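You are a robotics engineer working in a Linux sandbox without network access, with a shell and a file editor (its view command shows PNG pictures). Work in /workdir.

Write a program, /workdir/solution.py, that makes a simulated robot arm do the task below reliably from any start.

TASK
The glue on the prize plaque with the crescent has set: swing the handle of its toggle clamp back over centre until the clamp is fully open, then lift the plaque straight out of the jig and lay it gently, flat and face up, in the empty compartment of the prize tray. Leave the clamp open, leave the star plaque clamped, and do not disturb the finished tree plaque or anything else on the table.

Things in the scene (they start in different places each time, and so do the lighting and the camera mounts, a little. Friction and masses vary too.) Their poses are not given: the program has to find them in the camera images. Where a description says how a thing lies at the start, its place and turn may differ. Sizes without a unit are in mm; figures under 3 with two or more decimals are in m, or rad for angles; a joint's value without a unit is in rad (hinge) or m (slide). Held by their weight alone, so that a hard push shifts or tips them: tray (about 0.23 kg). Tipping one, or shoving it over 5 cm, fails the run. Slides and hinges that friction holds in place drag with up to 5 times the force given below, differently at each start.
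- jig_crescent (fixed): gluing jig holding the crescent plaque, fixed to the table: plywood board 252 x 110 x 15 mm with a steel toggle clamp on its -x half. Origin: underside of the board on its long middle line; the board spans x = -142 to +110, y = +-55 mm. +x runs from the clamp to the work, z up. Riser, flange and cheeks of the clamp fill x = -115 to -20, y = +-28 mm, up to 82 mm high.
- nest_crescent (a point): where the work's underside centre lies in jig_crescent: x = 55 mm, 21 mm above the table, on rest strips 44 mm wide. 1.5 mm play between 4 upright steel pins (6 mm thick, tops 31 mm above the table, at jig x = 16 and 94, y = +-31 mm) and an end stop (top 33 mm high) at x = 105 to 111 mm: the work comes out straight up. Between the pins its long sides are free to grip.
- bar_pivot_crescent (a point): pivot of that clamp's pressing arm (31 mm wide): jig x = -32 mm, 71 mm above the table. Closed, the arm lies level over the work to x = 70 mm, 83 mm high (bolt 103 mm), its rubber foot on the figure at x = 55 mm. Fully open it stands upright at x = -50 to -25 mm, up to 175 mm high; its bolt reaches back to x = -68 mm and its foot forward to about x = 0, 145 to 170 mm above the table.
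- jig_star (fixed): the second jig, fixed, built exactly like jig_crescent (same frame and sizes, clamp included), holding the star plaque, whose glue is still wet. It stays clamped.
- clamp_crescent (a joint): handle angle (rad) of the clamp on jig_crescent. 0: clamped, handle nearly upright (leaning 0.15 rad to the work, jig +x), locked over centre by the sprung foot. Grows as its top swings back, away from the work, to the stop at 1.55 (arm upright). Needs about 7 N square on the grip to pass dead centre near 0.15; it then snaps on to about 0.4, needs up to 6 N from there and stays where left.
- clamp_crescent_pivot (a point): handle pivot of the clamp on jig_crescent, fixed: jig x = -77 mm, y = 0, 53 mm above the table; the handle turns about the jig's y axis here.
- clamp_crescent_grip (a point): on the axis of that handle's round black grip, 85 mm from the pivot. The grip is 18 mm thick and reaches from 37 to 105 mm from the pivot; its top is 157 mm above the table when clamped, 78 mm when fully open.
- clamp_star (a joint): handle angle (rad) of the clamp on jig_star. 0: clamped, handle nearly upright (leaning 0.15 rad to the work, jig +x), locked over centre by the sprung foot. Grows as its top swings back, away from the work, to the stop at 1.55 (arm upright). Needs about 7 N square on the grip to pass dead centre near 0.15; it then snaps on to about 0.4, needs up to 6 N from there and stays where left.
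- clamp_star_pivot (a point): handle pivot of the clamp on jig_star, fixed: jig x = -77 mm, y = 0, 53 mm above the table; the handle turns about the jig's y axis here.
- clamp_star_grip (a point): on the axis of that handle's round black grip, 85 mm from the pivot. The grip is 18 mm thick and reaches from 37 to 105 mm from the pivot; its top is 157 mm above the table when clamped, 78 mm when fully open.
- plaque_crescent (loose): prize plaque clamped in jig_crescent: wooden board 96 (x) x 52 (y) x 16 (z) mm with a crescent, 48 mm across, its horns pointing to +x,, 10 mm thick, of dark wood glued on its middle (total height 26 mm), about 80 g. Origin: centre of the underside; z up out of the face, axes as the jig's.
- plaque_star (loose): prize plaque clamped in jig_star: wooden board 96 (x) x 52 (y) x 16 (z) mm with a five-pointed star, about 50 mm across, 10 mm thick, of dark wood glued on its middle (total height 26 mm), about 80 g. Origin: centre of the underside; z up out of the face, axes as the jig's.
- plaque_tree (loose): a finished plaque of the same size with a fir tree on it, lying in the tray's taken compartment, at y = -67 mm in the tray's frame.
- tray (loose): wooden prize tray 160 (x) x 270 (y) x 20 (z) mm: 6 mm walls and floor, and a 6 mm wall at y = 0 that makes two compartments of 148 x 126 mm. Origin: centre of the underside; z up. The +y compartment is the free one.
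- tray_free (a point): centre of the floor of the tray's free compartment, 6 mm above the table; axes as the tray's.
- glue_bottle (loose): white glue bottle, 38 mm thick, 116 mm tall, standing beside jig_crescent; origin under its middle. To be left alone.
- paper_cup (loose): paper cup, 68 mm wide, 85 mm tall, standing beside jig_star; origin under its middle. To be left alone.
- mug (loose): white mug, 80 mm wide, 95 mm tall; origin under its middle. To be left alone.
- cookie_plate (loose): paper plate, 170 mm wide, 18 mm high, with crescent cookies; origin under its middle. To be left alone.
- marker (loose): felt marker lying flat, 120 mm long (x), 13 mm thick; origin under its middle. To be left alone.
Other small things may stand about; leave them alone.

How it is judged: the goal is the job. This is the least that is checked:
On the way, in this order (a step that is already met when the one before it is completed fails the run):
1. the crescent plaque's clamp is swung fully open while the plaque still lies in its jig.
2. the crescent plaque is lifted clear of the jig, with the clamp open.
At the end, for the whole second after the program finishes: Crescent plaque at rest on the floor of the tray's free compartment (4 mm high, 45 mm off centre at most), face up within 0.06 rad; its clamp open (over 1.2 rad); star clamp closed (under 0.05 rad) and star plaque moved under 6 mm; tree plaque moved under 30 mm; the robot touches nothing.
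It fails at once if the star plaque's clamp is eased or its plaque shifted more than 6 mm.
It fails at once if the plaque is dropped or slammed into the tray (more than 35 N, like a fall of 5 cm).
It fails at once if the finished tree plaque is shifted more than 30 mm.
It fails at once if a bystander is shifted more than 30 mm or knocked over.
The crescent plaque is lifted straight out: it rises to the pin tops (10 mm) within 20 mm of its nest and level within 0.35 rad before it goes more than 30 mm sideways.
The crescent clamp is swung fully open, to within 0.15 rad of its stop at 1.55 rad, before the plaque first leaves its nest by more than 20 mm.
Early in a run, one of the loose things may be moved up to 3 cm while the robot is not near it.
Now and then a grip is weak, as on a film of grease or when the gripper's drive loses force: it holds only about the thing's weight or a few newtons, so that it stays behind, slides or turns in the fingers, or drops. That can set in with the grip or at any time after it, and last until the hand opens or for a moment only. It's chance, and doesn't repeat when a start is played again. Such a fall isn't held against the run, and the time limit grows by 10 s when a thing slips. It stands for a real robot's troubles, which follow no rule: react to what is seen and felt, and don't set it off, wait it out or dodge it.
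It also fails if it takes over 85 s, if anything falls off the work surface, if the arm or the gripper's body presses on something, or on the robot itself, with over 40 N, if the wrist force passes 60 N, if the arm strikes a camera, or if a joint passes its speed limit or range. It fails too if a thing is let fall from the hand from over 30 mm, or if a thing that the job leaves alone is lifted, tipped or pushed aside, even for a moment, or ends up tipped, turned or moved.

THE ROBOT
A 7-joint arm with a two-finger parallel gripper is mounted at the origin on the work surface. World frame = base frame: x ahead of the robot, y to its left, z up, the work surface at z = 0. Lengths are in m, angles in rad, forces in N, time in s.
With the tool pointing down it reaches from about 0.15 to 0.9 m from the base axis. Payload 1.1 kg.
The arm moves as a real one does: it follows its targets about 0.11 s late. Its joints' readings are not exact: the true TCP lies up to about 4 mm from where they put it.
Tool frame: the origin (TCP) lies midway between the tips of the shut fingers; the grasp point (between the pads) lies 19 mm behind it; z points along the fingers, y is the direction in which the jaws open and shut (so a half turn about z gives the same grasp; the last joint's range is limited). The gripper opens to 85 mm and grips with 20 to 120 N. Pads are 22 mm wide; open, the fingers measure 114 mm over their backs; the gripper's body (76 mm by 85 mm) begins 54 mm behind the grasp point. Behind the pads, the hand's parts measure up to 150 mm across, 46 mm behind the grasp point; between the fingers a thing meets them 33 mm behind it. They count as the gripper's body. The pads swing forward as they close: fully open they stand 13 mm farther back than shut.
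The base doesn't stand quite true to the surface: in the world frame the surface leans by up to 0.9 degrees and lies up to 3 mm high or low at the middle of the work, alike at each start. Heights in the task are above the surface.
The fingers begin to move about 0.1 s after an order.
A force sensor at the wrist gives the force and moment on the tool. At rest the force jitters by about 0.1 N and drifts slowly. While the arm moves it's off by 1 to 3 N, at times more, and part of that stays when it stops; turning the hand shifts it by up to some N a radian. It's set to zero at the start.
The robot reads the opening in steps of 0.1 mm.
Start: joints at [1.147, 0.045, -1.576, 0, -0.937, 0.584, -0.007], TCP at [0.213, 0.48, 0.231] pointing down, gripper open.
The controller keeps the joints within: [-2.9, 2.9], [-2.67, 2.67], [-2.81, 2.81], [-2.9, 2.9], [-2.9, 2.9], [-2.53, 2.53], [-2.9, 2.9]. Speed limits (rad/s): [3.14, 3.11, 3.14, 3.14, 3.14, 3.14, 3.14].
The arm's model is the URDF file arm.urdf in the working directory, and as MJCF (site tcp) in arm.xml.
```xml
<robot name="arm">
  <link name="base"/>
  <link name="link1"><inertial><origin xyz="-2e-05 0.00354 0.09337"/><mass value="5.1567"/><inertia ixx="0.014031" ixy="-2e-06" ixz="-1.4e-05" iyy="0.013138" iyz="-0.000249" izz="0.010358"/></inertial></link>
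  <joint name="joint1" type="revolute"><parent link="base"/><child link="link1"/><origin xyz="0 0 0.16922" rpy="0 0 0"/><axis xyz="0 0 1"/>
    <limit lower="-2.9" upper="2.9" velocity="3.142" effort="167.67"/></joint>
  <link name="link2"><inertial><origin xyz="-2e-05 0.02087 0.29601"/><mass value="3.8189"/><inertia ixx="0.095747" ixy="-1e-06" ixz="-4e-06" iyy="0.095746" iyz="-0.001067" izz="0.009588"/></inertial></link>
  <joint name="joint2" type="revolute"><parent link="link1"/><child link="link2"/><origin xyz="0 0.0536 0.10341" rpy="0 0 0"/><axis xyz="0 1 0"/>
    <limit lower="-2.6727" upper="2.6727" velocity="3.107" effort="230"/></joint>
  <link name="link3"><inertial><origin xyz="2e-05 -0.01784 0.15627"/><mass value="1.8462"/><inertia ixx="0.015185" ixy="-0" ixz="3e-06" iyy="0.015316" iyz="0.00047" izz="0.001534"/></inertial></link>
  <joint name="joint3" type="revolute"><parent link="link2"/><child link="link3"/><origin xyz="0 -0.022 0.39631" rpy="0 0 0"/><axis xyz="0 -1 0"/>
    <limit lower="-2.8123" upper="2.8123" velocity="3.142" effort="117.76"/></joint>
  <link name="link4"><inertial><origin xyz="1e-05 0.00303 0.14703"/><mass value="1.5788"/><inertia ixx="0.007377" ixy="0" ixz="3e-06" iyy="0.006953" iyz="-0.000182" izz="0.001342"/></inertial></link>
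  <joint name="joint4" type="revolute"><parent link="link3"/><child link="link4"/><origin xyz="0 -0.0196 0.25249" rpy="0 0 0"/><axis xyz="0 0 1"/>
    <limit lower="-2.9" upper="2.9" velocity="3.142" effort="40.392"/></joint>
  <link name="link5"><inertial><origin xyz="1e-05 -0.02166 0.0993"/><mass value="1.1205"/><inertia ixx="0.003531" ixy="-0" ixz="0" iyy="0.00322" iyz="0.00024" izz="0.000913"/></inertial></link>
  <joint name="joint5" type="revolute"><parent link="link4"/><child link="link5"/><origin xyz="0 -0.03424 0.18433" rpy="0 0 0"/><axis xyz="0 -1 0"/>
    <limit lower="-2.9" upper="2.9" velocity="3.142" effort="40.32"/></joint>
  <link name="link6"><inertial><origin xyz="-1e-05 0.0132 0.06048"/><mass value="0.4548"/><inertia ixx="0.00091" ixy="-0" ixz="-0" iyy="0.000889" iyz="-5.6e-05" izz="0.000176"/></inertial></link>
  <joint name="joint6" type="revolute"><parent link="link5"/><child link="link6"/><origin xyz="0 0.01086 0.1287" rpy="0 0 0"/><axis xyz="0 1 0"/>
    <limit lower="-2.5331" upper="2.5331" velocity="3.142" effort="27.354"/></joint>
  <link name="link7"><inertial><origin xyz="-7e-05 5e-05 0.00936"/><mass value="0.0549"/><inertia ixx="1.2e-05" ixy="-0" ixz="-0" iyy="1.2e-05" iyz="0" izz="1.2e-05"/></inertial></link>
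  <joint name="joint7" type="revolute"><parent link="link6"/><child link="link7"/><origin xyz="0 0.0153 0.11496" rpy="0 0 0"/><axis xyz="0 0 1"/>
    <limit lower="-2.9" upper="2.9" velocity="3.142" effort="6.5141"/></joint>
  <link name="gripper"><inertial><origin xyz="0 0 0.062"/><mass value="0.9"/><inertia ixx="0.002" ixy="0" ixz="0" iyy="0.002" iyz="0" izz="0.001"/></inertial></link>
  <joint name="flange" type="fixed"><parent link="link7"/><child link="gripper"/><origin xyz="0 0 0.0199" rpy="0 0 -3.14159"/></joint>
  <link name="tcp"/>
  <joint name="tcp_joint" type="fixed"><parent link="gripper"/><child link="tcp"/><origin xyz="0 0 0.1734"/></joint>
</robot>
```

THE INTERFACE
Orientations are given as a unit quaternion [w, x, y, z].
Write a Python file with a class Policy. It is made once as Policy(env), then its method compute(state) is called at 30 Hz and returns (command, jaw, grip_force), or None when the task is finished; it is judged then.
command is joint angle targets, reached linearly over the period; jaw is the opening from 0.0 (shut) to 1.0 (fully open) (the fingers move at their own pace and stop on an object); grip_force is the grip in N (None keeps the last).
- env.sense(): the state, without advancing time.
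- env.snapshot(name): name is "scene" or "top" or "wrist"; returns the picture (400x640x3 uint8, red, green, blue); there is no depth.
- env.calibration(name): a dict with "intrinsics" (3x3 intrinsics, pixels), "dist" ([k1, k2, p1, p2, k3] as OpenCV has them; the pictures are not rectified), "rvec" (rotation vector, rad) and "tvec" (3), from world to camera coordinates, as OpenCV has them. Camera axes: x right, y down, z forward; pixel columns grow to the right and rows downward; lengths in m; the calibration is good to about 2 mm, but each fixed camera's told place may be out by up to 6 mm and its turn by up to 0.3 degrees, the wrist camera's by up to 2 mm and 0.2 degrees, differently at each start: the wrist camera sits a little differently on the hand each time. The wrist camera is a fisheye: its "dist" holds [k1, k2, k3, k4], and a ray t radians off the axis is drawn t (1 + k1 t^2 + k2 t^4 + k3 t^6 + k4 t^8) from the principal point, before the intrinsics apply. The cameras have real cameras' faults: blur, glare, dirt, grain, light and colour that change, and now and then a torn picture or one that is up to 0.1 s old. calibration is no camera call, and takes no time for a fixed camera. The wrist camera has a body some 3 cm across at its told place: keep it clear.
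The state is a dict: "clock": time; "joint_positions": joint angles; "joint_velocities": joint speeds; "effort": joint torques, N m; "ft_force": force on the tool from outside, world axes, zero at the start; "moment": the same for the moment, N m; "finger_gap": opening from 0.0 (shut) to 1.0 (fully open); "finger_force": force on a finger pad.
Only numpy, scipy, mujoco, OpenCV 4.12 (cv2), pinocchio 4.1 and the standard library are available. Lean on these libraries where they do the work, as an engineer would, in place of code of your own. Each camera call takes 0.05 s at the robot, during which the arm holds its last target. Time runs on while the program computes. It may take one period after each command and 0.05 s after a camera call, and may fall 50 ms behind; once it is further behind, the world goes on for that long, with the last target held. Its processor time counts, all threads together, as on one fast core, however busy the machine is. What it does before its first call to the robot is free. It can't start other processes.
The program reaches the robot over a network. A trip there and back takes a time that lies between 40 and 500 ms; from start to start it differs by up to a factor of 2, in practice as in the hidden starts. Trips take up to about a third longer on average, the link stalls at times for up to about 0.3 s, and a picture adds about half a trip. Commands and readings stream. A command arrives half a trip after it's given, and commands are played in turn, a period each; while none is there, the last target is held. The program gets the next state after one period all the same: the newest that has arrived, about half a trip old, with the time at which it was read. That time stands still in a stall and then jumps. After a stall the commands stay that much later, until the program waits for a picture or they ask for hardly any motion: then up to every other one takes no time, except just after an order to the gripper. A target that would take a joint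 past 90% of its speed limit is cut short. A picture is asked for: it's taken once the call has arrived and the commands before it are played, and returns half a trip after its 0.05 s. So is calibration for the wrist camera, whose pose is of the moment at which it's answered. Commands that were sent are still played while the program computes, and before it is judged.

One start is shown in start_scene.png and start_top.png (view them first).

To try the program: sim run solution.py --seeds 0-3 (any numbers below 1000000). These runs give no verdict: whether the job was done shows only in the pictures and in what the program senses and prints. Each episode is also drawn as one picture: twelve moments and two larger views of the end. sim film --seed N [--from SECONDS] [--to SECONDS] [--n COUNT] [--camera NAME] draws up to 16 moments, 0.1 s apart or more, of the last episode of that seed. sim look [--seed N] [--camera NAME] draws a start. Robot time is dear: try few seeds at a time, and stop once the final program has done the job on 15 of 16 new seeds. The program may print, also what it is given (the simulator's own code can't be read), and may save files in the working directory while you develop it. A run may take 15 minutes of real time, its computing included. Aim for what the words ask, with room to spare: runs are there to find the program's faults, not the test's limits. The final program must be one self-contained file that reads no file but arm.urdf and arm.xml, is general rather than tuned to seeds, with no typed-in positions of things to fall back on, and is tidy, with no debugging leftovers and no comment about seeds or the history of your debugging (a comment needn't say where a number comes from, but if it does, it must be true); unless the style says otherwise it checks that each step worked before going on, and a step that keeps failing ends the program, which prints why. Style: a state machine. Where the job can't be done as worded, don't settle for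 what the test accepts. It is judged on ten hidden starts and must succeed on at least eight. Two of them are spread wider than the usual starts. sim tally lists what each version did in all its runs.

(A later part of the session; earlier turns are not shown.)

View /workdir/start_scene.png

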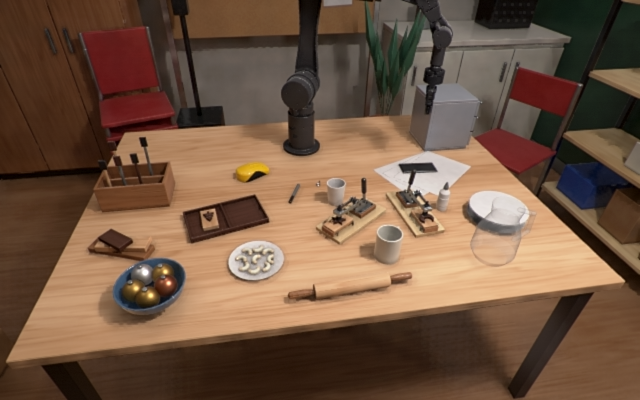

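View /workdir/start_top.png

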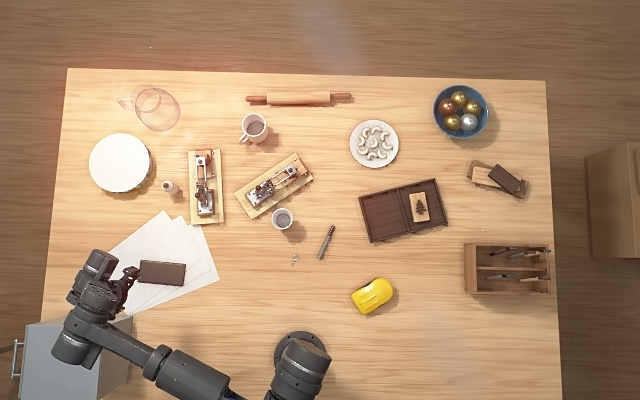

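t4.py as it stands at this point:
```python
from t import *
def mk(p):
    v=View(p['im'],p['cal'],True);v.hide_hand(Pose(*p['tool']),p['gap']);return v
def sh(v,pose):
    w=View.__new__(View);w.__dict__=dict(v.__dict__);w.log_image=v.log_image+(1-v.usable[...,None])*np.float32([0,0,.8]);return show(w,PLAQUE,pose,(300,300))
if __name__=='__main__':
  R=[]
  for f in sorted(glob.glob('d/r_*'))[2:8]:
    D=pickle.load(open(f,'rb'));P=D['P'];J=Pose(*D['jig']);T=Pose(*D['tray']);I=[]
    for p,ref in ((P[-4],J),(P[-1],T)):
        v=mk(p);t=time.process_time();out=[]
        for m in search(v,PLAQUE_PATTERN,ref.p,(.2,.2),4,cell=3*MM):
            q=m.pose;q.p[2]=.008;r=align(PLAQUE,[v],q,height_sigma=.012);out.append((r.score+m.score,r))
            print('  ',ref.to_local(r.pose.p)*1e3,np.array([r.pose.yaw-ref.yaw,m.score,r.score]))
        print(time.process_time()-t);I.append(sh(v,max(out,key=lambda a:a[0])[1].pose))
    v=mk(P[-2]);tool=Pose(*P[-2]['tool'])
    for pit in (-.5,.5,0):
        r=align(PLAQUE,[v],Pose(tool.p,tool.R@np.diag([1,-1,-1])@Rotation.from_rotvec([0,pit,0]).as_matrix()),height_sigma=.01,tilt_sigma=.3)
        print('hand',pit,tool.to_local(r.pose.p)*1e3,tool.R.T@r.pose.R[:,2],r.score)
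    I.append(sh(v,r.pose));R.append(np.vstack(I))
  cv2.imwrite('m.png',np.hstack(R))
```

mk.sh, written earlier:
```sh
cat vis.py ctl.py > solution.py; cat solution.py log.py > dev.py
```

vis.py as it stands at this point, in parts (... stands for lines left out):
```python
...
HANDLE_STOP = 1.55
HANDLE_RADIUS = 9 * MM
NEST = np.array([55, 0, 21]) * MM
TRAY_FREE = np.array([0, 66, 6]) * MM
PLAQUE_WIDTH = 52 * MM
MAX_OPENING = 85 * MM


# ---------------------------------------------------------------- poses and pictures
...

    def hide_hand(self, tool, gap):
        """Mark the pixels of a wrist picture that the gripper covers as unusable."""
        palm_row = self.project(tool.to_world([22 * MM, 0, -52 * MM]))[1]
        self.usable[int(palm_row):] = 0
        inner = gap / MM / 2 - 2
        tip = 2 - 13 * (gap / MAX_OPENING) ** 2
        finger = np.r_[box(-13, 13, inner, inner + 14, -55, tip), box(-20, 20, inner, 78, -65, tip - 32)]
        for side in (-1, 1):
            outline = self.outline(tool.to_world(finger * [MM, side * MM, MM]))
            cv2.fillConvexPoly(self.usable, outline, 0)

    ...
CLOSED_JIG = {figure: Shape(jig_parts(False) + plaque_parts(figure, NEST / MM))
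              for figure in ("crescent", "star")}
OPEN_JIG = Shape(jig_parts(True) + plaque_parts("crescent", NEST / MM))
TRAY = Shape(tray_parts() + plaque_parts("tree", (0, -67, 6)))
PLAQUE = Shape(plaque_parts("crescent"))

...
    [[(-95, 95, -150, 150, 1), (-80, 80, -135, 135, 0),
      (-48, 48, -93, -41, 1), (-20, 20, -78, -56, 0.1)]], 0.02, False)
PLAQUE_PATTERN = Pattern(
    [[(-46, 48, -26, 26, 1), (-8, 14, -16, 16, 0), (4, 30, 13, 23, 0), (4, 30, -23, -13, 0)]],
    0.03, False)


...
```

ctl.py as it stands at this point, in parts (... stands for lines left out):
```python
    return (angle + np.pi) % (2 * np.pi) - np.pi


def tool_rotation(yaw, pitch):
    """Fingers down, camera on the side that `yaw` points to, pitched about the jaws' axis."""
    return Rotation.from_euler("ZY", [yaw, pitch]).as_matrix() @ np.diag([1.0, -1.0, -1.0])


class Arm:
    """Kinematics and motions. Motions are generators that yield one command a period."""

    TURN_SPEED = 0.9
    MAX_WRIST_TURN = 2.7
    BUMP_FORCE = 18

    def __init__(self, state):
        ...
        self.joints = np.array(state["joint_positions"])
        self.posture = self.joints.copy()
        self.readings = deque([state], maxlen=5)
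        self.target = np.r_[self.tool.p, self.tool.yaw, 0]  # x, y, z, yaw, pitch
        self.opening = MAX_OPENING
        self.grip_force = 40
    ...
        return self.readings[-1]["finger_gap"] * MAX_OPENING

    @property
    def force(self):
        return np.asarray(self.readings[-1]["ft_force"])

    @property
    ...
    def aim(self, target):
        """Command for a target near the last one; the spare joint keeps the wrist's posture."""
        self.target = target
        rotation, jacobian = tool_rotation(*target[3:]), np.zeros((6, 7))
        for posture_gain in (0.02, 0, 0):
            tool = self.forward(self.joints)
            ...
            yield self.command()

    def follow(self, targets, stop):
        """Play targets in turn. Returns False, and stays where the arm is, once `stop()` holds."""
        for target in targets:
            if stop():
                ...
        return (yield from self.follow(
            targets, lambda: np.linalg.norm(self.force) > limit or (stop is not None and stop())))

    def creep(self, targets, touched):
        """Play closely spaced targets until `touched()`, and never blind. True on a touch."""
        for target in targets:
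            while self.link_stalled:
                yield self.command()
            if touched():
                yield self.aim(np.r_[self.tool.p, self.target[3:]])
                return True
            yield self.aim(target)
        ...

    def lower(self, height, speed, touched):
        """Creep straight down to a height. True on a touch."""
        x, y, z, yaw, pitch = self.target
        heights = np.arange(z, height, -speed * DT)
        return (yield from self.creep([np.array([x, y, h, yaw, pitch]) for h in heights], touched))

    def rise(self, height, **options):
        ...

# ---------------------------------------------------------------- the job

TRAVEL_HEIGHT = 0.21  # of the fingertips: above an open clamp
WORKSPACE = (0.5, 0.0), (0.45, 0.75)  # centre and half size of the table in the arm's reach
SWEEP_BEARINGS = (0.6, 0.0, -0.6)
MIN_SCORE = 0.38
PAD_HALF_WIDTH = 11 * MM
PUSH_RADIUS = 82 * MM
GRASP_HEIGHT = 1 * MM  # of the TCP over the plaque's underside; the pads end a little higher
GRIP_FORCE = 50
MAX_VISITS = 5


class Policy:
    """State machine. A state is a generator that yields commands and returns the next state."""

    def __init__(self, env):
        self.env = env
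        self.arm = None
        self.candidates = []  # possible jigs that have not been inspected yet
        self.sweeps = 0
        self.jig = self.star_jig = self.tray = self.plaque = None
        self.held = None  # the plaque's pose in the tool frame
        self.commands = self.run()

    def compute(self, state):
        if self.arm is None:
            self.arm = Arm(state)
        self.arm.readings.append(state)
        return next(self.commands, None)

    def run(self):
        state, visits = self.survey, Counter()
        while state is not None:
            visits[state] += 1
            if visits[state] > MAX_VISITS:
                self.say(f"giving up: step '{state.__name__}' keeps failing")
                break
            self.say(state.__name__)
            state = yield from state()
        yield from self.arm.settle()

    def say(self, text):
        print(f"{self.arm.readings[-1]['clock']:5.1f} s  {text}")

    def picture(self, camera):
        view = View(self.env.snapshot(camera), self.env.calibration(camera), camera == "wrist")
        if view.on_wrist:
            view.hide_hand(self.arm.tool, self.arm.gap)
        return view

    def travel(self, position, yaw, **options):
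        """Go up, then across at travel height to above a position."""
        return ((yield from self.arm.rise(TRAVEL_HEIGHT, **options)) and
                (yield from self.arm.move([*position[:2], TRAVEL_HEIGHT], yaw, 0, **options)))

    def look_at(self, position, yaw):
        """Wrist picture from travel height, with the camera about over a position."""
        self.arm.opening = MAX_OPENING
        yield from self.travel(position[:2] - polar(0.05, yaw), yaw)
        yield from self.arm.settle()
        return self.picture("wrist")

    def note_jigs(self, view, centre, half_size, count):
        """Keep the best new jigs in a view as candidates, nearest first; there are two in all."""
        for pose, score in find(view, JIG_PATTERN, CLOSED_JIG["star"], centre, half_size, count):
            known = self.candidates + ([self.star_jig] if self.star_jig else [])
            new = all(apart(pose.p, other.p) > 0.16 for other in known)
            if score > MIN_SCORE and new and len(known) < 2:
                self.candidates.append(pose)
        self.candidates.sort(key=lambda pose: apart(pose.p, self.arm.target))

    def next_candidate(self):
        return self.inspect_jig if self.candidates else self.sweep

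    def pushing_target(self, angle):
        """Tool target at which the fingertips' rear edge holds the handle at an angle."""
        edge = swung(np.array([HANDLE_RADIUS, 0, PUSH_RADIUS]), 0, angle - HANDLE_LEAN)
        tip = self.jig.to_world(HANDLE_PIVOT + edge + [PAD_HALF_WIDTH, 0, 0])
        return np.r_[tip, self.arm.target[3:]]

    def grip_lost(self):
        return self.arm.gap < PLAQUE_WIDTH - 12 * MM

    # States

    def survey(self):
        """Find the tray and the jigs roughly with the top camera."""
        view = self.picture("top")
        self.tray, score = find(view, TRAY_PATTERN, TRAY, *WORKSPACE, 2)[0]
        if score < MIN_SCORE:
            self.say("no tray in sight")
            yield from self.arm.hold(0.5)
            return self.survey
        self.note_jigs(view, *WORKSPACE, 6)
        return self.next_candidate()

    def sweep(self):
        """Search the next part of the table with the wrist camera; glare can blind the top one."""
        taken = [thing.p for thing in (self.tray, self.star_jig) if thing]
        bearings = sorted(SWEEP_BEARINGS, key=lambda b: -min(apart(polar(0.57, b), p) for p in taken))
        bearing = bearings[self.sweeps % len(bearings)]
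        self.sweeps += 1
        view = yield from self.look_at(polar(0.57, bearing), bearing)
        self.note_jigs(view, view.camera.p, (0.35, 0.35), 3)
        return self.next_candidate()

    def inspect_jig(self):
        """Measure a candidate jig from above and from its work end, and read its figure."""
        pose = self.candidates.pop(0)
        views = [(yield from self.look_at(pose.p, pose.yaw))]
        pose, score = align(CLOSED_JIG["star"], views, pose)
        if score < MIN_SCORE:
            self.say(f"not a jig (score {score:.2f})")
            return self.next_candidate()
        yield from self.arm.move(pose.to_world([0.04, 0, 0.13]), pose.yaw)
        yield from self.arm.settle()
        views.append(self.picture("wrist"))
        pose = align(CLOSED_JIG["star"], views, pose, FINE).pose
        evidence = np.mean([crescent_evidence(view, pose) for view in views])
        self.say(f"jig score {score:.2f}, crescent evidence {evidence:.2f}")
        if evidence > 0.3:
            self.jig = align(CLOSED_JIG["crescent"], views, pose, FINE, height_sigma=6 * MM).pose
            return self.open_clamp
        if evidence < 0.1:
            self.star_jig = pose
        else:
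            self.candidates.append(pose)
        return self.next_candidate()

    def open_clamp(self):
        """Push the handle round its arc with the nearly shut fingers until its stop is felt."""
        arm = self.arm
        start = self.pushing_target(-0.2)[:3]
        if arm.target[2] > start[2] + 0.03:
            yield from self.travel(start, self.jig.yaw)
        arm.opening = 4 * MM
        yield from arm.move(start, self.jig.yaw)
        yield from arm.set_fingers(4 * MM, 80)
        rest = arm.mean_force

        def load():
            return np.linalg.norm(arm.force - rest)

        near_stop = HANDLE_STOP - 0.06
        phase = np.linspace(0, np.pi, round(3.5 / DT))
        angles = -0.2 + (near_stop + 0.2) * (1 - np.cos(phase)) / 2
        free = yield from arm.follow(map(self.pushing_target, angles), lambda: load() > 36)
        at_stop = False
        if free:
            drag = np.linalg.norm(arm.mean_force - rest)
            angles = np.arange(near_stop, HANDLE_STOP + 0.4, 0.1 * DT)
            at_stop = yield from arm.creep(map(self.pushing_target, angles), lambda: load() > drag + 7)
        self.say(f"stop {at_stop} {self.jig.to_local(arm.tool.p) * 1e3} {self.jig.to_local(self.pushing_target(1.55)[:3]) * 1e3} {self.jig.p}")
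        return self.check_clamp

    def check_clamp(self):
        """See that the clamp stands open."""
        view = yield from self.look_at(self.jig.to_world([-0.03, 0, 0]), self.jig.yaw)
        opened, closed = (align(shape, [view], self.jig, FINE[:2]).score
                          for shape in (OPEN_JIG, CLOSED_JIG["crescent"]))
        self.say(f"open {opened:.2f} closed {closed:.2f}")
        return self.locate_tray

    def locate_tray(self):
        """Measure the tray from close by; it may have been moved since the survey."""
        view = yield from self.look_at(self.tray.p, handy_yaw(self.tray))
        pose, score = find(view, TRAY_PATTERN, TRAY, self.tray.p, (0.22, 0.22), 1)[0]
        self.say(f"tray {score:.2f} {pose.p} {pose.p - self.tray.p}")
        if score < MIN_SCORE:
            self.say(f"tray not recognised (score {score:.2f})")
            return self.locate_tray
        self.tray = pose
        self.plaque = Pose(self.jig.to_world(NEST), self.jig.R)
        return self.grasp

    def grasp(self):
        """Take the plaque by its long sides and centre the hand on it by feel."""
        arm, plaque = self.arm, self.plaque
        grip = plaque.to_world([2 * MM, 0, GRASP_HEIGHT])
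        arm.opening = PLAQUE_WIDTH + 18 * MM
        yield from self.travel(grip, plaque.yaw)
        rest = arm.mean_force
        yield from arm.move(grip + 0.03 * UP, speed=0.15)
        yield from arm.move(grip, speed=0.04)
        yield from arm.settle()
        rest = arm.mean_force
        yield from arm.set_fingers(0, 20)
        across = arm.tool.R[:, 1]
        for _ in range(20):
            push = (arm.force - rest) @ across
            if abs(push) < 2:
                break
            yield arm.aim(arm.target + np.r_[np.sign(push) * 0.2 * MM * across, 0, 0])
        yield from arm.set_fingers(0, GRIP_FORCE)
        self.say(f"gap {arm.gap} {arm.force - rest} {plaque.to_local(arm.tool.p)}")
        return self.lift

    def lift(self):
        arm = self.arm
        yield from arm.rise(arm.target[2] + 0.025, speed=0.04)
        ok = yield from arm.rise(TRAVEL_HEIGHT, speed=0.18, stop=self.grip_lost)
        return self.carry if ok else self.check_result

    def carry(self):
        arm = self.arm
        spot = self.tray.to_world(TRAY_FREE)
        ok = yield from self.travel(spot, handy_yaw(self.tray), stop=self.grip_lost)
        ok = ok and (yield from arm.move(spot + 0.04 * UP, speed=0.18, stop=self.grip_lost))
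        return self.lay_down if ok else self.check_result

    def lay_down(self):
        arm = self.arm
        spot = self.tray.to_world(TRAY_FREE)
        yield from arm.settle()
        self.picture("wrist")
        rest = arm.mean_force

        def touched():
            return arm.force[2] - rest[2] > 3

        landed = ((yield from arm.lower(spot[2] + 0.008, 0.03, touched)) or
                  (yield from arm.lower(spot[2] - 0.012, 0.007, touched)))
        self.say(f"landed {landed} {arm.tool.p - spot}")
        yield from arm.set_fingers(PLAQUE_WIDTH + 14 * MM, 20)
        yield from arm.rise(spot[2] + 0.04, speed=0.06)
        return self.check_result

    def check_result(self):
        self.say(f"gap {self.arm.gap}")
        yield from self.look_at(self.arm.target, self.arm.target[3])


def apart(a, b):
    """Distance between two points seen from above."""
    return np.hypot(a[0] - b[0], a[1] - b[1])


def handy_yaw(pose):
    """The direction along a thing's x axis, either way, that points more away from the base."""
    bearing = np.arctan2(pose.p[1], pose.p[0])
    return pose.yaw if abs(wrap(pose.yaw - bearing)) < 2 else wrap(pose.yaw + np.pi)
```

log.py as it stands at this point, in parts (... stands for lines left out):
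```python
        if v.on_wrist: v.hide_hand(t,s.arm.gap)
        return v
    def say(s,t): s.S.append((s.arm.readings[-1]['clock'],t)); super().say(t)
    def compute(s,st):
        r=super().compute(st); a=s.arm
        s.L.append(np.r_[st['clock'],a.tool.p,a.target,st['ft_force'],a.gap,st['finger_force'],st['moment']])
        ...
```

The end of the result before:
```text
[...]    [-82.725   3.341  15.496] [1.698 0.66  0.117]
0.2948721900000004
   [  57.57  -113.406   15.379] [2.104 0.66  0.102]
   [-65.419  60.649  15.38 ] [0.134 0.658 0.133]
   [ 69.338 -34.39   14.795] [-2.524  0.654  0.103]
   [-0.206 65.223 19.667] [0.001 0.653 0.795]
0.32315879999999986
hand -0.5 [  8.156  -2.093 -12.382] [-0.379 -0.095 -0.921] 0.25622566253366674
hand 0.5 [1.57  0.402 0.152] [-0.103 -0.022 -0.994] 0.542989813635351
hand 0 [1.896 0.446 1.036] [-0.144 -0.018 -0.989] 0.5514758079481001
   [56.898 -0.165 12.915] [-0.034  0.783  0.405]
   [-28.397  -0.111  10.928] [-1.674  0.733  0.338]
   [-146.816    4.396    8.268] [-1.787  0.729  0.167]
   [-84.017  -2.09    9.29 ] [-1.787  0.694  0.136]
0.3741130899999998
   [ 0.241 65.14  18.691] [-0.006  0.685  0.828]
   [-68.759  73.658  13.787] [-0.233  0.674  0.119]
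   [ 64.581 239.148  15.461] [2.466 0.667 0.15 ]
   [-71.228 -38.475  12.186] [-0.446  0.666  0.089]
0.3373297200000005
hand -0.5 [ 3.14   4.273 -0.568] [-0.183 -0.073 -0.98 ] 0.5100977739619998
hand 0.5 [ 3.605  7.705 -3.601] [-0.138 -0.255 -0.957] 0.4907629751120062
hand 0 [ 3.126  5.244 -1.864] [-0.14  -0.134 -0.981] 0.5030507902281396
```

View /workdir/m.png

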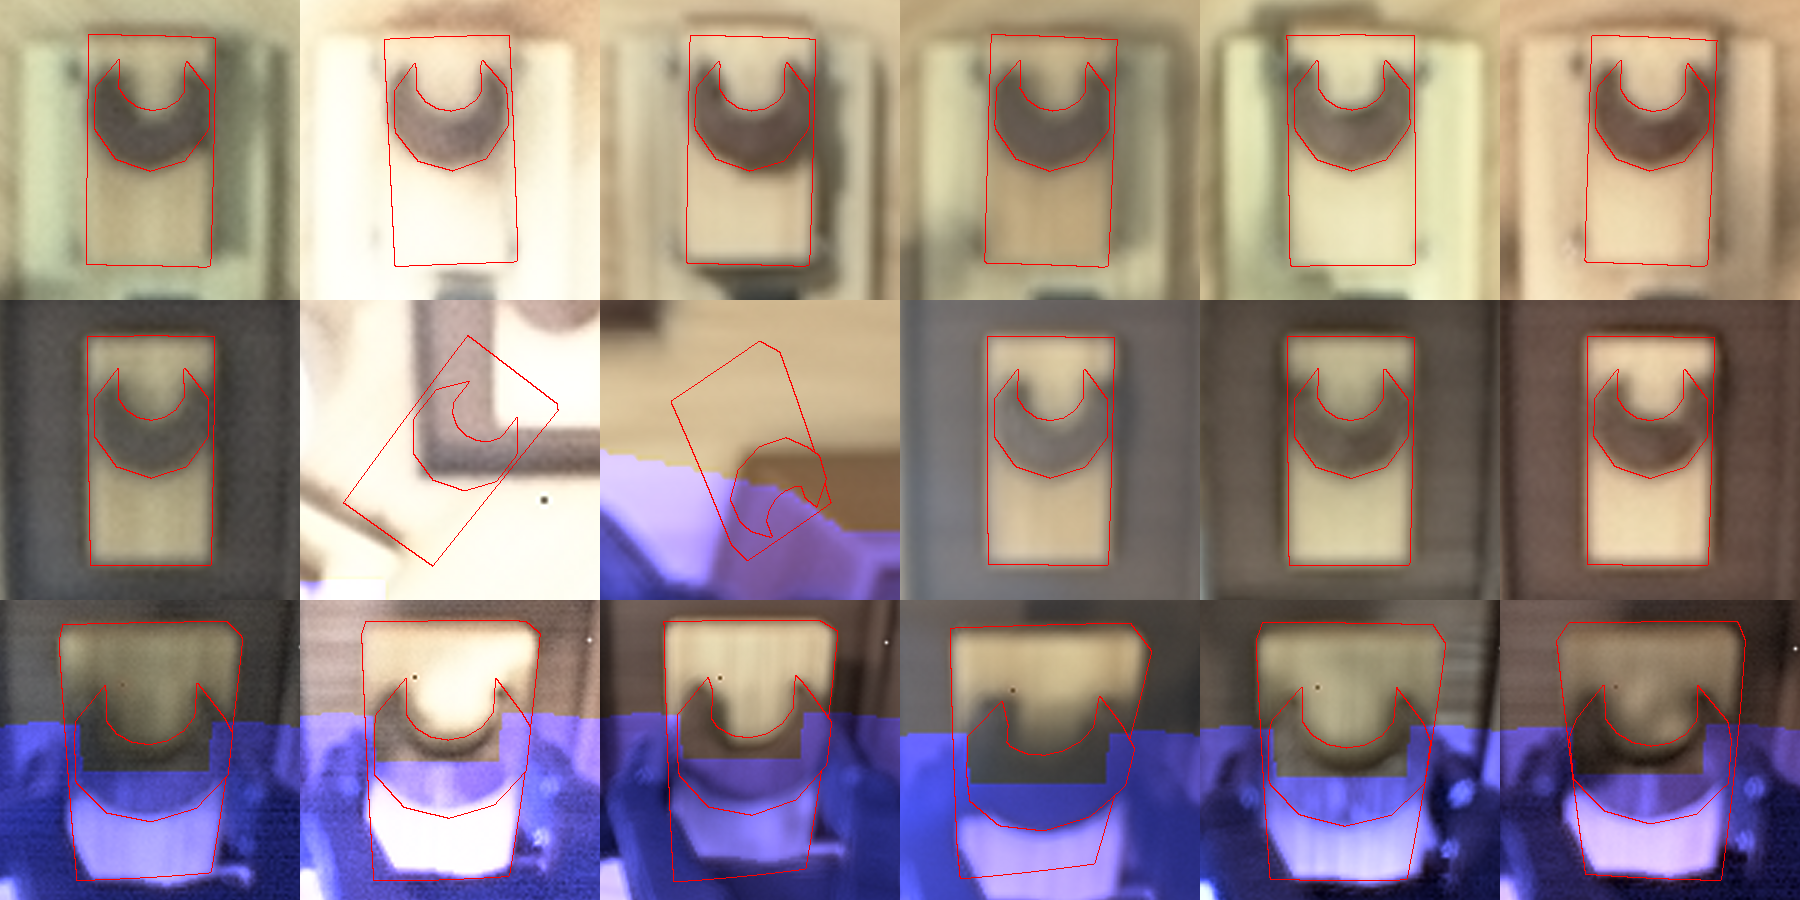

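```bash
cd /workdir; python - <<'E'
def rep(a,b):
    global s
    assert a in s,a; s=s.replace(a,b)
s=open('vis.py').read()
rep("[22 * MM, 0, -52 * MM]","[12 * MM, 0, -52 * MM]")
rep("""        finger = np.r_[box(-13, 13, inner, inner + 14, -55, tip), box(-20, 20, inner, 78, -65, tip - 32)]
""","""        finger = np.r_[box(-13, 13, inner, inner + 14, -55, tip),
                       box(-18, 18, inner, 78, -65, tip - 32)]
""")
rep("""    [[(-46, 48, -26, 26, 1), (-8, 14, -16, 16, 0), (4, 30, 13, 23, 0), (4, 30, -23, -13, 0)]],
    0.03, False)""","""    [[(-44, 12, -22, 22, 1), (-8, 12, -13, 13, 0), (0, 12, -22, 22, 0)],
     [(2, 45, -22, 22, 1), (2, 14, -22, 22, 0), (2, 30, 13, 22, 0), (2, 30, -22, -13, 0)],
     [(15, 28, -22, 22, 0), (15, 28, -12, 12, 1)]], 0.032, False)""")
open('vis.py','w').write(s)

s=open('ctl.py').read()
rep('''def tool_rotation(yaw, pitch):
    """Fingers down, camera on the side that `yaw` points to, pitched about the jaws' axis."""
    return Rotation.from_euler("ZY", [yaw, pitch]).as_matrix() @ np.diag([1.0, -1.0, -1.0])
''','''def apart(a, b):
    """Distance between two points seen from above."""
    return np.hypot(a[0] - b[0], a[1] - b[1])


def bearing(point):
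    return np.arctan2(point[1], point[0])


class Bump(Exception):
    """The hand met something during a free move and has gone back to where the move began."""
''')
rep('''    """Kinematics and motions. Motions are generators that yield one command a period."""
''','''    """Kinematics and motions. Motions are generators that yield one command a period.

    A target is (x, y, z, yaw): fingers down, with the camera on the side that yaw points to.
    """
''')
rep("np.r_[self.tool.p, self.tool.yaw, 0]  # x, y, z, yaw, pitch","np.r_[self.tool.p, self.tool.yaw]")
rep("rotation, jacobian = tool_rotation(*target[3:]), np.zeros((6, 7))","""rotation = Rotation.from_euler("ZX", [target[3], np.pi]).as_matrix()
        jacobian = np.zeros((6, 7))""")
rep('''    @property
    def force(self):''','''    @property
    def pad_force(self):
        return max(reading["finger_force"] for reading in self.readings)

    @property
    def force(self):''')
rep("Returns False, and stays where the arm is, once `stop()` holds.","Returns False as soon as `stop()` holds.")
a=s.index("    def move(");b=s.index("    def creep(")
s=s[:a]+'''    def path(self, goal, speed):
        """Targets along a minimum-jerk straight line, at a mean speed or slower."""
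        change, swing = goal - self.target, bearing(goal) - bearing(self.target)
        length = np.linalg.norm(change[:3])
        angle = np.abs([change[3], swing, change[3] - swing]).max()
        seconds = max(length / speed, angle / self.TURN_SPEED, 2 * np.sqrt(length), DT)
        phase = np.linspace(0, 1, round(seconds / DT) + 1)[1:, None]
        return self.target + change * phase ** 3 * (10 - 15 * phase + 6 * phase ** 2)

    def move(self, position, yaw=None, speed=0.25, stop=lambda: False):
        """Free move. Returns False if `stop()` ended it; raises Bump if it met something."""
        start, goal = self.target, np.r_[position, self.target[3]]
        if yaw is not None:
            turn = wrap(yaw - bearing(goal))
            goal[3] = bearing(goal) + np.clip(turn, -self.MAX_WRIST_TURN, self.MAX_WRIST_TURN)
        limit = np.linalg.norm(self.force) + self.BUMP_FORCE

        def bumped():
            return np.linalg.norm(self.force) > limit

        arrived = yield from self.follow(self.path(goal, speed), lambda: bumped() or stop())
        if bumped():
            yield from self.follow(self.path(start, 0.2), lambda: False)
            raise Bump
        return arrived

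'''+s[b:]
rep('"""Play closely spaced targets until `touched()`, and never blind. True on a touch."""','"""Play closely spaced targets, pausing while no readings arrive. True once `touched()`."""')
rep("self.tool.p, self.target[3:]","self.tool.p, self.target[3]")
rep("x, y, z, yaw, pitch = self.target","x, y, z, yaw = self.target");rep("[x, y, h, yaw, pitch]","[x, y, h, yaw]")
s=s[:s.index("TRAVEL_HEIGHT = ")]+'''TRAVEL_HEIGHT = 0.21  # of the fingertips: above an open clamp
WORKSPACE = (0.5, 0.0), (0.45, 0.75)  # centre and half size of the area that is searched
SWEEP_POINTS = [polar(0.52, angle) for angle in (0.6, 0.0, -0.6)]  # wrist views that cover it
MIN_SCORE = 0.38
MIN_PLAQUE_SCORE = 0.5
PAD_HALF_WIDTH = 11 * MM
PUSH_RADIUS = 85 * MM
PUSH_OPENING = 4 * MM
GRASP_OPENING = PLAQUE_WIDTH + 18 * MM
RELEASE_OPENING = PLAQUE_WIDTH + 14 * MM
GRASP = np.array([2, 0, 1]) * MM  # TCP in the plaque's frame; the pads end a little higher
LIGHT_GRIP, FIRM_GRIP = 20, 50
MAX_VISITS = 5

# Points on the underside of the hand at GRASP_OPENING, from the TCP: pads, links, body, camera.
HAND_UNDERSIDE = np.array(
    [(sx * x, sy * y, z) for sx in (-1, 0, 1) for sy in (-1, 1)
     for x, y, z in ((11, 36, 5), (11, 43, 5), (14, 52, 30), (20, 70, 55), (40, 40, 73), (40, 0, 73))]
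    + [(x, y, 125) for x in (60, 90) for y in (-5, 25)]) * MM


def handy_yaws(pose):
    """The directions along a thing's x axis that the wrist can turn to, the easier one first."""
    turns = sorted((wrap(pose.yaw + flip - bearing(pose.p)) for flip in (0, np.pi)), key=abs)
    return [bearing(pose.p) + turn for turn in turns if abs(turn) < Arm.MAX_WRIST_TURN]


class Policy:
    """State machine. A state is a generator that yields commands and returns the next state.

    survey -> inspect_jig (<-> sweep) -> open_clamp -> check_clamp -> locate_tray -> grasp
    -> lift -> carry -> lay_down -> release -> locate_plaque, which ends the job if the plaque
    lies in its compartment. A lost grip also leads to locate_plaque, and from there to grasp.
    """

    def __init__(self, env):
        self.env = env
        self.arm = None
        self.candidates = []  # possible jigs that are yet to be inspected
        self.jig = self.star_jig = self.tray = self.plaque = None
        self.handle_angle = 0.0  # how far the handle is known to have been pushed
        self.let_go_at = None  # where the plaque last left the fingers
        self.visits = Counter()
        self.commands = self.run()

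    def compute(self, state):
        if self.arm is None:
            self.arm = Arm(state)
        self.arm.readings.append(state)
        return next(self.commands, None)

    def run(self):
        state = self.survey
        while state is not None:
            self.visits[state] += 1
            if self.visits[state] > MAX_VISITS:
                self.say(f"giving up: step '{state.__name__}' keeps failing")
                break
            self.say(state.__name__)
            try:
                state = yield from state()
            except Bump:
                self.say("the hand met something and backed off")
                yield from self.arm.settle()
        yield from self.arm.settle()

    # Helpers

    def say(self, text):
        print(f"{self.arm.readings[-1]['clock']:5.1f} s  {text}")

    def picture(self, camera):
        view = View(self.env.snapshot(camera), self.env.calibration(camera), camera == "wrist")
        if view.on_wrist:
            view.hide_hand(self.arm.tool, self.arm.gap)
        return view

    def travel(self, position, yaw, **options):
        """Go up, then across at travel height to above a position."""
        return ((yield from self.arm.rise(TRAVEL_HEIGHT, **options)) and
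                (yield from self.arm.move([*position[:2], TRAVEL_HEIGHT], yaw, **options)))

    def look_at(self, position, yaw):
        """Wrist picture from travel height, with the camera about over a position."""
        yield from self.arm.rise(TRAVEL_HEIGHT)
        self.arm.opening = MAX_OPENING
        yield from self.travel(position[:2] - polar(0.05, yaw), yaw)
        yield from self.arm.settle()
        return self.picture("wrist")

    def note_jigs(self, view, centre, half_size, count):
        """Keep the best new jigs in a view as candidates, nearest first; there are two in all."""
        for pose, score in find(view, JIG_PATTERN, CLOSED_JIG["star"], centre, half_size, count):
            known = self.candidates + ([self.star_jig] if self.star_jig else [])
            new = all(apart(pose.p, other.p) > 0.16 for other in known)
            if score > MIN_SCORE and new and len(known) < 2:
                self.candidates.append(pose)
        self.candidates.sort(key=lambda pose: apart(pose.p, self.arm.target))

    def next_candidate(self):
        return self.inspect_jig if self.candidates else self.sweep

    def pushing_point(self, angle):
        """TCP position at which the fingertips' rear edge holds the handle at an angle."""
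        edge = swung(np.array([HANDLE_RADIUS, 0, PUSH_RADIUS]), 0, angle - HANDLE_LEAN)
        return self.jig.to_world(HANDLE_PIVOT + edge + [PAD_HALF_WIDTH, 0, 0])

    def pushed_angle(self):
        """Angle of a handle that lies against the fingertips where they are now."""
        x, _, z = self.jig.to_local(self.arm.tool.p) - HANDLE_PIVOT - [PAD_HALF_WIDTH, 0, 0]
        return HANDLE_LEAN + np.arctan2(-x, z) + np.arctan2(HANDLE_RADIUS, PUSH_RADIUS)

    def in_nest(self):
        return Pose(self.jig.to_world(NEST), self.jig.R)

    def grip_lost(self):
        return self.arm.gap < PLAQUE_WIDTH - 12 * MM

    def after_lost_grip(self):
        self.say("the plaque slipped out of the fingers")
        self.let_go_at = self.arm.tool.p
        return self.locate_plaque

    def hand_clearance(self, hand):
        """Least height of the hand's underside over the jigs and the tray."""
        clearance = 1.0
        for shape, pose in ((EMPTY_JIG, self.jig), (CLOSED_JIG["star"], self.star_jig),
                            (TRAY, self.tray)):
            for point in pose.to_local(hand.to_world(HAND_UNDERSIDE)) if pose else []:
                distance = shape.cast(point + UP, -UP[None])[1][0]
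                if distance > 0:
                    clearance = min(clearance, distance - 1)
        return clearance

    def choose_grasp(self):
        """The most central and deepest grasp for which the hand has room, or None."""
        for along, higher in ((0, 0), (0, 5), (12, 2), (-12, 2), (24, 2), (-24, 2), (0, 8)):
            for yaw in handy_yaws(self.plaque):
                hand = Pose.upright(self.plaque.to_world(GRASP + [along * MM, 0, higher * MM]), yaw)
                if self.hand_clearance(hand) > 1 * MM:
                    return hand
        return None

    def spot_plaque(self, view, centre):
        """Rough pose of the crescent plaque near a point, or None."""
        lookalikes = [self.tray.to_world(TRAY_TAKEN)]
        lookalikes += [self.jig.to_world([x, 0, 0]) for x in (-0.03, -0.08, -0.13, -0.17)]
        lookalikes += [self.star_jig.to_world(NEST)] if self.star_jig else []
        for pose, score in find(view, PLAQUE_PATTERN, PLAQUE, centre, (0.2, 0.2), 6, cell=3 * MM):
            if score > MIN_PLAQUE_SCORE and all(apart(pose.p, p) > 0.03 for p in lookalikes):
                return pose
        return None

    def plaque_is_home(self):
        """Whether the plaque lies near the middle of the free compartment and off its walls."""
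        corners = self.tray.to_local(self.plaque.to_world(PLAQUE.corners)) - TRAY_FREE
        return (np.all(np.abs(corners[:, :2]) < COMPARTMENT / 2 + 1 * MM) and self.plaque.tilt < 0.15
                and apart(self.plaque.p, self.tray.to_world(TRAY_FREE)) < 35 * MM)

    # States

    def survey(self):
        """Find the tray and the jigs roughly with a fixed camera."""
        view = self.picture("top" if self.visits[self.survey] % 2 else "scene")
        self.tray, score = find(view, TRAY_PATTERN, TRAY, *WORKSPACE, 2)[0]
        if score < MIN_SCORE:
            self.say("no tray in sight")
            yield from self.arm.hold(0.5)
            return self.survey
        self.note_jigs(view, *WORKSPACE, 6)
        return self.next_candidate()

    def sweep(self):
        """Search the emptiest parts of the table with the wrist camera, one part a visit."""
        taken = [thing.p for thing in (self.tray, self.star_jig) if thing]
        points = sorted(SWEEP_POINTS, key=lambda point: -min(apart(point, p) for p in taken))
        point = points[(self.visits[self.sweep] - 1) % len(points)]
        view = yield from self.look_at(point, bearing(point))
        self.note_jigs(view, point, (0.35, 0.35), 3)
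        return self.next_candidate()

    def inspect_jig(self):
        """Measure a candidate jig from above and from its work end, and read its figure."""
        pose = self.candidates[0]
        views = [(yield from self.look_at(pose.p, pose.yaw))]
        pose, score = align(CLOSED_JIG["star"], views, pose)
        if score < MIN_SCORE:
            self.say("this is not a jig")
            self.candidates.pop(0)
            return self.next_candidate()
        yield from self.arm.move(pose.to_world([0.04, 0, 0.13]), pose.yaw)
        yield from self.arm.settle()
        views.append(self.picture("wrist"))
        self.candidates.pop(0)
        pose = align(CLOSED_JIG["star"], views, pose, FINE).pose
        evidence = np.mean([crescent_evidence(view, pose) for view in views])
        if evidence > (0.2 if self.star_jig else 0.38):
            self.say(f"this jig holds the crescent (evidence {evidence:.2f})")
            self.jig = align(CLOSED_JIG["crescent"], views, pose, FINE, height_sigma=6 * MM).pose
            self.plaque = self.in_nest()
            if self.candidates:
                self.star_jig = self.candidates.pop()
            return self.open_clamp
        if evidence < 0.15:
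            self.say(f"this jig holds the star (evidence {evidence:.2f})")
            self.star_jig = pose
        else:
            self.say(f"cannot tell this jig's figure (evidence {evidence:.2f})")
            self.candidates.append(pose)
        return self.next_candidate()

    def open_clamp(self):
        """Push the handle round its arc with the nearly shut fingers until its stop is felt."""
        arm = self.arm
        near_stop = HANDLE_STOP - 0.05
        first = min(self.handle_angle, near_stop) - 0.2
        if self.visits[self.open_clamp] > 1:
            yield from self.travel(self.pushing_point(first), self.jig.yaw)
        arm.opening = PUSH_OPENING
        yield from arm.move(self.pushing_point(first), self.jig.yaw)
        yield from arm.set_fingers(PUSH_OPENING, 80)
        rest = arm.mean_force

        def load_exceeds(limit):
            load = np.linalg.norm(arm.force - rest)
            if load > 3:
                self.handle_angle = max(self.handle_angle, self.pushed_angle())
            return load > limit

        def targets(angles):
            return [np.r_[self.pushing_point(angle), arm.target[3]] for angle in angles]

        seconds = 0.8 + 1.6 * (near_stop - first)
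        ease = (1 - np.cos(np.linspace(0, np.pi, round(seconds / DT)))) / 2
        swing = targets(first + (near_stop - first) * ease)
        stopped = not (yield from arm.follow(swing, lambda: load_exceeds(42)))
        if not stopped:
            drag = np.linalg.norm(arm.mean_force - rest)
            last_bit = targets(np.arange(near_stop, HANDLE_STOP + 0.4, 0.09 * DT))
            stopped = yield from arm.creep(last_bit, lambda: load_exceeds(drag + 7))
        height_error = arm.tool.p[2] - self.pushing_point(HANDLE_STOP)[2]
        yield from arm.move(self.pushing_point(self.pushed_angle() - 0.1))
        if not stopped or abs(height_error) > 10 * MM:
            self.say("the handle's stop was not felt where it should be")
            return self.open_clamp
        self.jig = Pose(self.jig.p + 0.7 * height_error * UP, self.jig.R)  # touch refines sight
        self.plaque = self.in_nest()
        return self.check_clamp

    def check_clamp(self):
        """See that the clamp stays open."""
        view = yield from self.look_at(self.jig.to_world([-0.03, 0, 0]), self.jig.yaw)
        opened, closed = (align(shape, [view], self.jig, FINE[:2]).score
                          for shape in (OPEN_JIG, CLOSED_JIG["crescent"]))
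        if opened > closed:
            return self.locate_tray
        self.say("the clamp does not look open")
        return self.open_clamp

    def locate_tray(self):
        """Measure the tray from close by; it may have been moved since the survey."""
        view = yield from self.look_at(self.tray.p, handy_yaws(self.tray)[0])
        pose, score = find(view, TRAY_PATTERN, TRAY, self.tray.p, (0.22, 0.22), 1)[0]
        if score < MIN_SCORE:
            self.say("the tray is not recognised from close by")
            return self.locate_tray
        self.tray = pose
        return self.grasp

    def grasp(self):
        """Take the plaque by its long sides, centre the hand on it by feel and take its weight."""
        arm, hand = self.arm, self.choose_grasp()
        if hand is None:
            self.say("giving up: there is no room for the hand around the plaque")
            return None
        arm.opening = GRASP_OPENING
        if apart(arm.target, hand.p) > 10 * MM or arm.target[2] > hand.p[2] + 0.03:
            yield from self.travel(hand.p, hand.yaw)
            yield from arm.move(hand.p + 0.03 * UP, speed=0.15)
        yield from arm.move(hand.p, speed=0.04)
        yield from arm.settle()
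        rest = arm.mean_force
        yield from arm.set_fingers(0, LIGHT_GRIP)
        across = arm.tool.R[:, 1]
        for _ in range(20):
            push = (arm.force - rest) @ across
            if abs(push) < 2:
                break
            yield arm.aim(arm.target + np.r_[np.sign(push) * 0.2 * MM * across, 0])
        if abs(arm.gap - PLAQUE_WIDTH) > 4 * MM:
            self.say(f"the fingers closed to {arm.gap / MM:.0f} mm, which is not the plaque's width")
            return self.release
        yield from arm.rise(arm.target[2] + 3 * MM, speed=0.01)
        yield from arm.set_fingers(0, FIRM_GRIP)
        if arm.pad_force < FIRM_GRIP / 2:
            self.say(f"the grip is weak ({arm.pad_force:.0f} N)")
            yield from arm.move(hand.p, speed=0.01)
            yield from arm.set_fingers(GRASP_OPENING)
            return self.grasp
        return self.lift

    def lift(self):
        """Straight up: slowly until clear of the pins, then to travel height."""
        arm = self.arm
        held = ((yield from arm.rise(arm.target[2] + 0.02, speed=0.025, stop=self.grip_lost)) and
                (yield from arm.rise(TRAVEL_HEIGHT, speed=0.15, stop=self.grip_lost)))
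        return self.carry if held else self.after_lost_grip()

    def carry(self):
        """Bring the plaque to a little above the free compartment."""
        spot = self.tray.to_world(TRAY_FREE)
        held = ((yield from self.travel(spot, handy_yaws(self.tray)[0], stop=self.grip_lost)) and
                (yield from self.arm.move(spot + 0.05 * UP, speed=0.16, stop=self.grip_lost)))
        return self.lay_down if held else self.after_lost_grip()

    def lay_down(self):
        """Lower the plaque until the tray's floor carries it."""
        arm = self.arm
        flat = self.tray.to_world(TRAY_FREE)[2] + GRASP[2]
        yield from arm.settle()
        rest = arm.mean_force

        def pressing(force):
            return lambda: arm.force[2] - rest[2] > force or self.grip_lost()

        landed = ((yield from arm.lower(flat + 0.010, 0.025, pressing(3))) or
                  (yield from arm.lower(flat - 0.012, 0.007, pressing(3))))
        if self.grip_lost():
            return self.after_lost_grip()
        if not landed:
            self.say("the tray's floor was not felt")
        elif arm.tool.p[2] > flat + 0.010:
            self.say("touched early: the plaque has moved in the fingers; easing it flat")
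            yield from arm.set_fingers(0, LIGHT_GRIP)
            yield from arm.lower(flat, 0.012, pressing(12))
        return self.release

    def release(self):
        """Open the fingers and draw them straight up off the plaque."""
        self.let_go_at = self.arm.tool.p
        yield from self.arm.set_fingers(min(max(RELEASE_OPENING, self.arm.gap + 8 * MM), MAX_OPENING))
        yield from self.arm.rise(self.arm.target[2] + 0.035, speed=0.06)
        return self.locate_plaque

    def locate_plaque(self):
        """See where the plaque lies: the job is done, or it has to be picked up again."""
        for place in (self.let_go_at, self.tray.to_world(TRAY_FREE), self.jig.to_world(NEST)):
            yaw = self.arm.target[3]
            first = yield from self.look_at(place, yaw)
            pose = self.spot_plaque(first, place)
            if pose:
                break
        else:
            self.say("giving up: the plaque is not to be seen lying face up")
            return None
        stations = [pose.p[:2] + polar(0.08, yaw + side) for side in (np.pi / 2, np.pi, -np.pi / 2)]
        second = yield from self.look_at(max(stations, key=lambda p: apart(p, first.camera.p)), yaw)
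        views = [first, second]
        self.plaque = align(PLAQUE, views, pose, COARSE + FINE, 0.03, tilt_sigma=0.1).pose
        if apart(self.plaque.p, self.tray.p) < 0.15:
            self.tray = align(TRAY, views, self.tray, FINE).pose
            if self.plaque_is_home():
                offset = apart(self.plaque.p, self.tray.to_world(TRAY_FREE))
                self.say(f"done: the plaque lies {offset / MM:.0f} mm from its compartment's centre")
                return None
        nest = self.in_nest()
        if np.linalg.norm(self.plaque.p - nest.p) < 5 * MM and abs(wrap(self.plaque.yaw - nest.yaw)) < 0.1:
            self.plaque = nest
        return self.grasp
'''
s=s.replace("            self.plaque = self.in_nest()\n            if self.cand","            if self.cand")
open('ctl.py','w').write(s)
s=open('vis.py').read()
rep("TRAY_FREE = np.array([0, 66, 6]) * MM\n","TRAY_FREE = np.array([0, 66, 6]) * MM\nTRAY_TAKEN = np.array([0, -67, 6]) * MM\nCOMPARTMENT = np.array([148, 126]) * MM\n")
rep('plaque_parts("tree", (0, -67, 6))','plaque_parts("tree", TRAY_TAKEN / MM)')
rep("TRAY = Shape","EMPTY_JIG = Shape(jig_parts(True))\nTRAY = Shape")
open('vis.py','w').write(s)
s=open('log.py').read()
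rep("    def compute","""    def plaque_is_home(s):
        print('   in tray',s.tray.to_local(s.plaque.p)*1e3,'tilt %.3f'%s.plaque.tilt); return super().plaque_is_home()
    def choose_grasp(s):
        h=super().choose_grasp()
        if s.visits[s.grasp]>1: print('   in jig',s.jig.to_local(s.plaque.p)*1e3,'yaw %.2f tilt %.3f'%(s.plaque.yaw-s.jig.yaw,s.plaque.tilt),h and s.plaque.to_local(h.p))
        return h
    def compute""")
open('log.py','w').write(s)
E
sh mk.sh; OPENBLAS_NUM_THREADS=1 python t4.py | grep -v hand
```

```text
   [56.867 -1.219 21.411] [-0.014  0.838  0.51 ]
   [-209.196  -75.324    7.074] [-3.376  0.757  0.11 ]
   [-173.297   -1.494    8.409] [-0.877  0.746  0.11 ]
   [ 13.884 -57.963   8.508] [2.195 0.695 0.072]
0.52029854
   [ 0.584 67.194 19.442] [0.005 0.785 0.855]
   [ -60.547 -108.515   15.629] [0.842 0.776 0.215]
   [-66.854 -37.523  13.461] [-0.575  0.765  0.104]
   [-53.819 114.105  15.486] [-0.982  0.718  0.176]
0.5166267800000001
   [56.083 -2.021 14.449] [0.046 0.826 0.506]
   [-179.035   -4.812    8.551] [1.19  0.597 0.172]
   [-29.635 -14.488  11.231] [1.25  0.589 0.456]
   [109.556 -25.133   9.31 ] [2.251 0.573 0.105]
0.49867670900000016
   [-2.357 65.698 21.354] [-0.004  0.748  0.67 ]
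   [-70.324 -32.817  16.223] [-0.56   0.721  0.075]
   [-64.645  44.032  19.374] [0.479 0.714 0.126]
   [ -58.684 -111.455   16.529] [0.996 0.707 0.149]
0.48994689000000013
   [57.461 -0.787 11.888] [-0.019  0.837  0.412]
   [-28.808 142.109   9.271] [-3.097  0.735  0.163]
   [-21.601  -1.27   12.119] [-1.561  0.723  0.211]
   [-176.237  186.157    7.806] [-1.681  0.722  0.135]
0.5174611900000001
   [ 0.627 65.798 13.624] [-0.001  0.804  0.749]
   [  65.952 -105.73    10.376] [2.284 0.768 0.159]
   [ 68.212 -28.507   9.125] [-2.399  0.742  0.078]
   [ 68.479 123.505   8.757] [-2.426  0.741  0.178]
0.5159285500000004
   [55.805 -0.871 23.925] [-0.029  0.823  0.464]
   [-27.625 115.739  14.252] [-0.265  0.675  0.308]
   [ 18.016 -58.546  14.855] [2.253 0.664 0.113]
   [-115.472    4.935   13.456] [-1.775  0.659  0.095]
0.49717933999999975
   [ 0.077 65.296 16.715] [-0.003  0.816  0.817]
   [-68.346 -66.684  14.749] [0.006 0.745 0.161]
   [-65.42  -35.132  13.447] [-0.397  0.737  0.084]
   [ 67.43  -35.275  14.212] [3.662 0.734 0.08 ]
0.5127295399999996
   [57.812  0.989 18.497] [0.011 0.842 0.414]
   [-190.309    4.104   14.408] [0.547 0.766 0.263]
   [-42.212 126.659  10.748] [1.095 0.753 0.077]
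   [ 35.832 248.473  12.339] [2.642 0.751 0.161]
0.4831298789999998
   [-0.252 65.172 19.607] [0.003 0.824 0.793]
   [ 69.42  -34.2    14.756] [-2.525  0.754  0.102]
   [ -64.057 -114.625   13.318] [0.867 0.728 0.142]
   [-63.45   83.     17.018] [-0.448  0.716  0.131]
0.4322495400000008
   [56.898 -0.165 12.915] [-0.034  0.858  0.405]
   [-59.381 -25.842  11.26 ] [1.694 0.735 0.156]
   [-143.941    3.374    7.713] [-1.865  0.71   0.129]
   [235.108 -73.675   9.099] [1.578 0.709 0.092]
0.42556912000000047
   [ 0.241 65.14  18.691] [-0.006  0.843  0.828]
   [-68.945 -28.093  12.815] [-0.556  0.773  0.107]
   [-72.273 -78.814  11.835] [0.368 0.734 0.123]
   [66.958 49.245 13.409] [2.612 0.713 0.137]
0.4362318199999997
```

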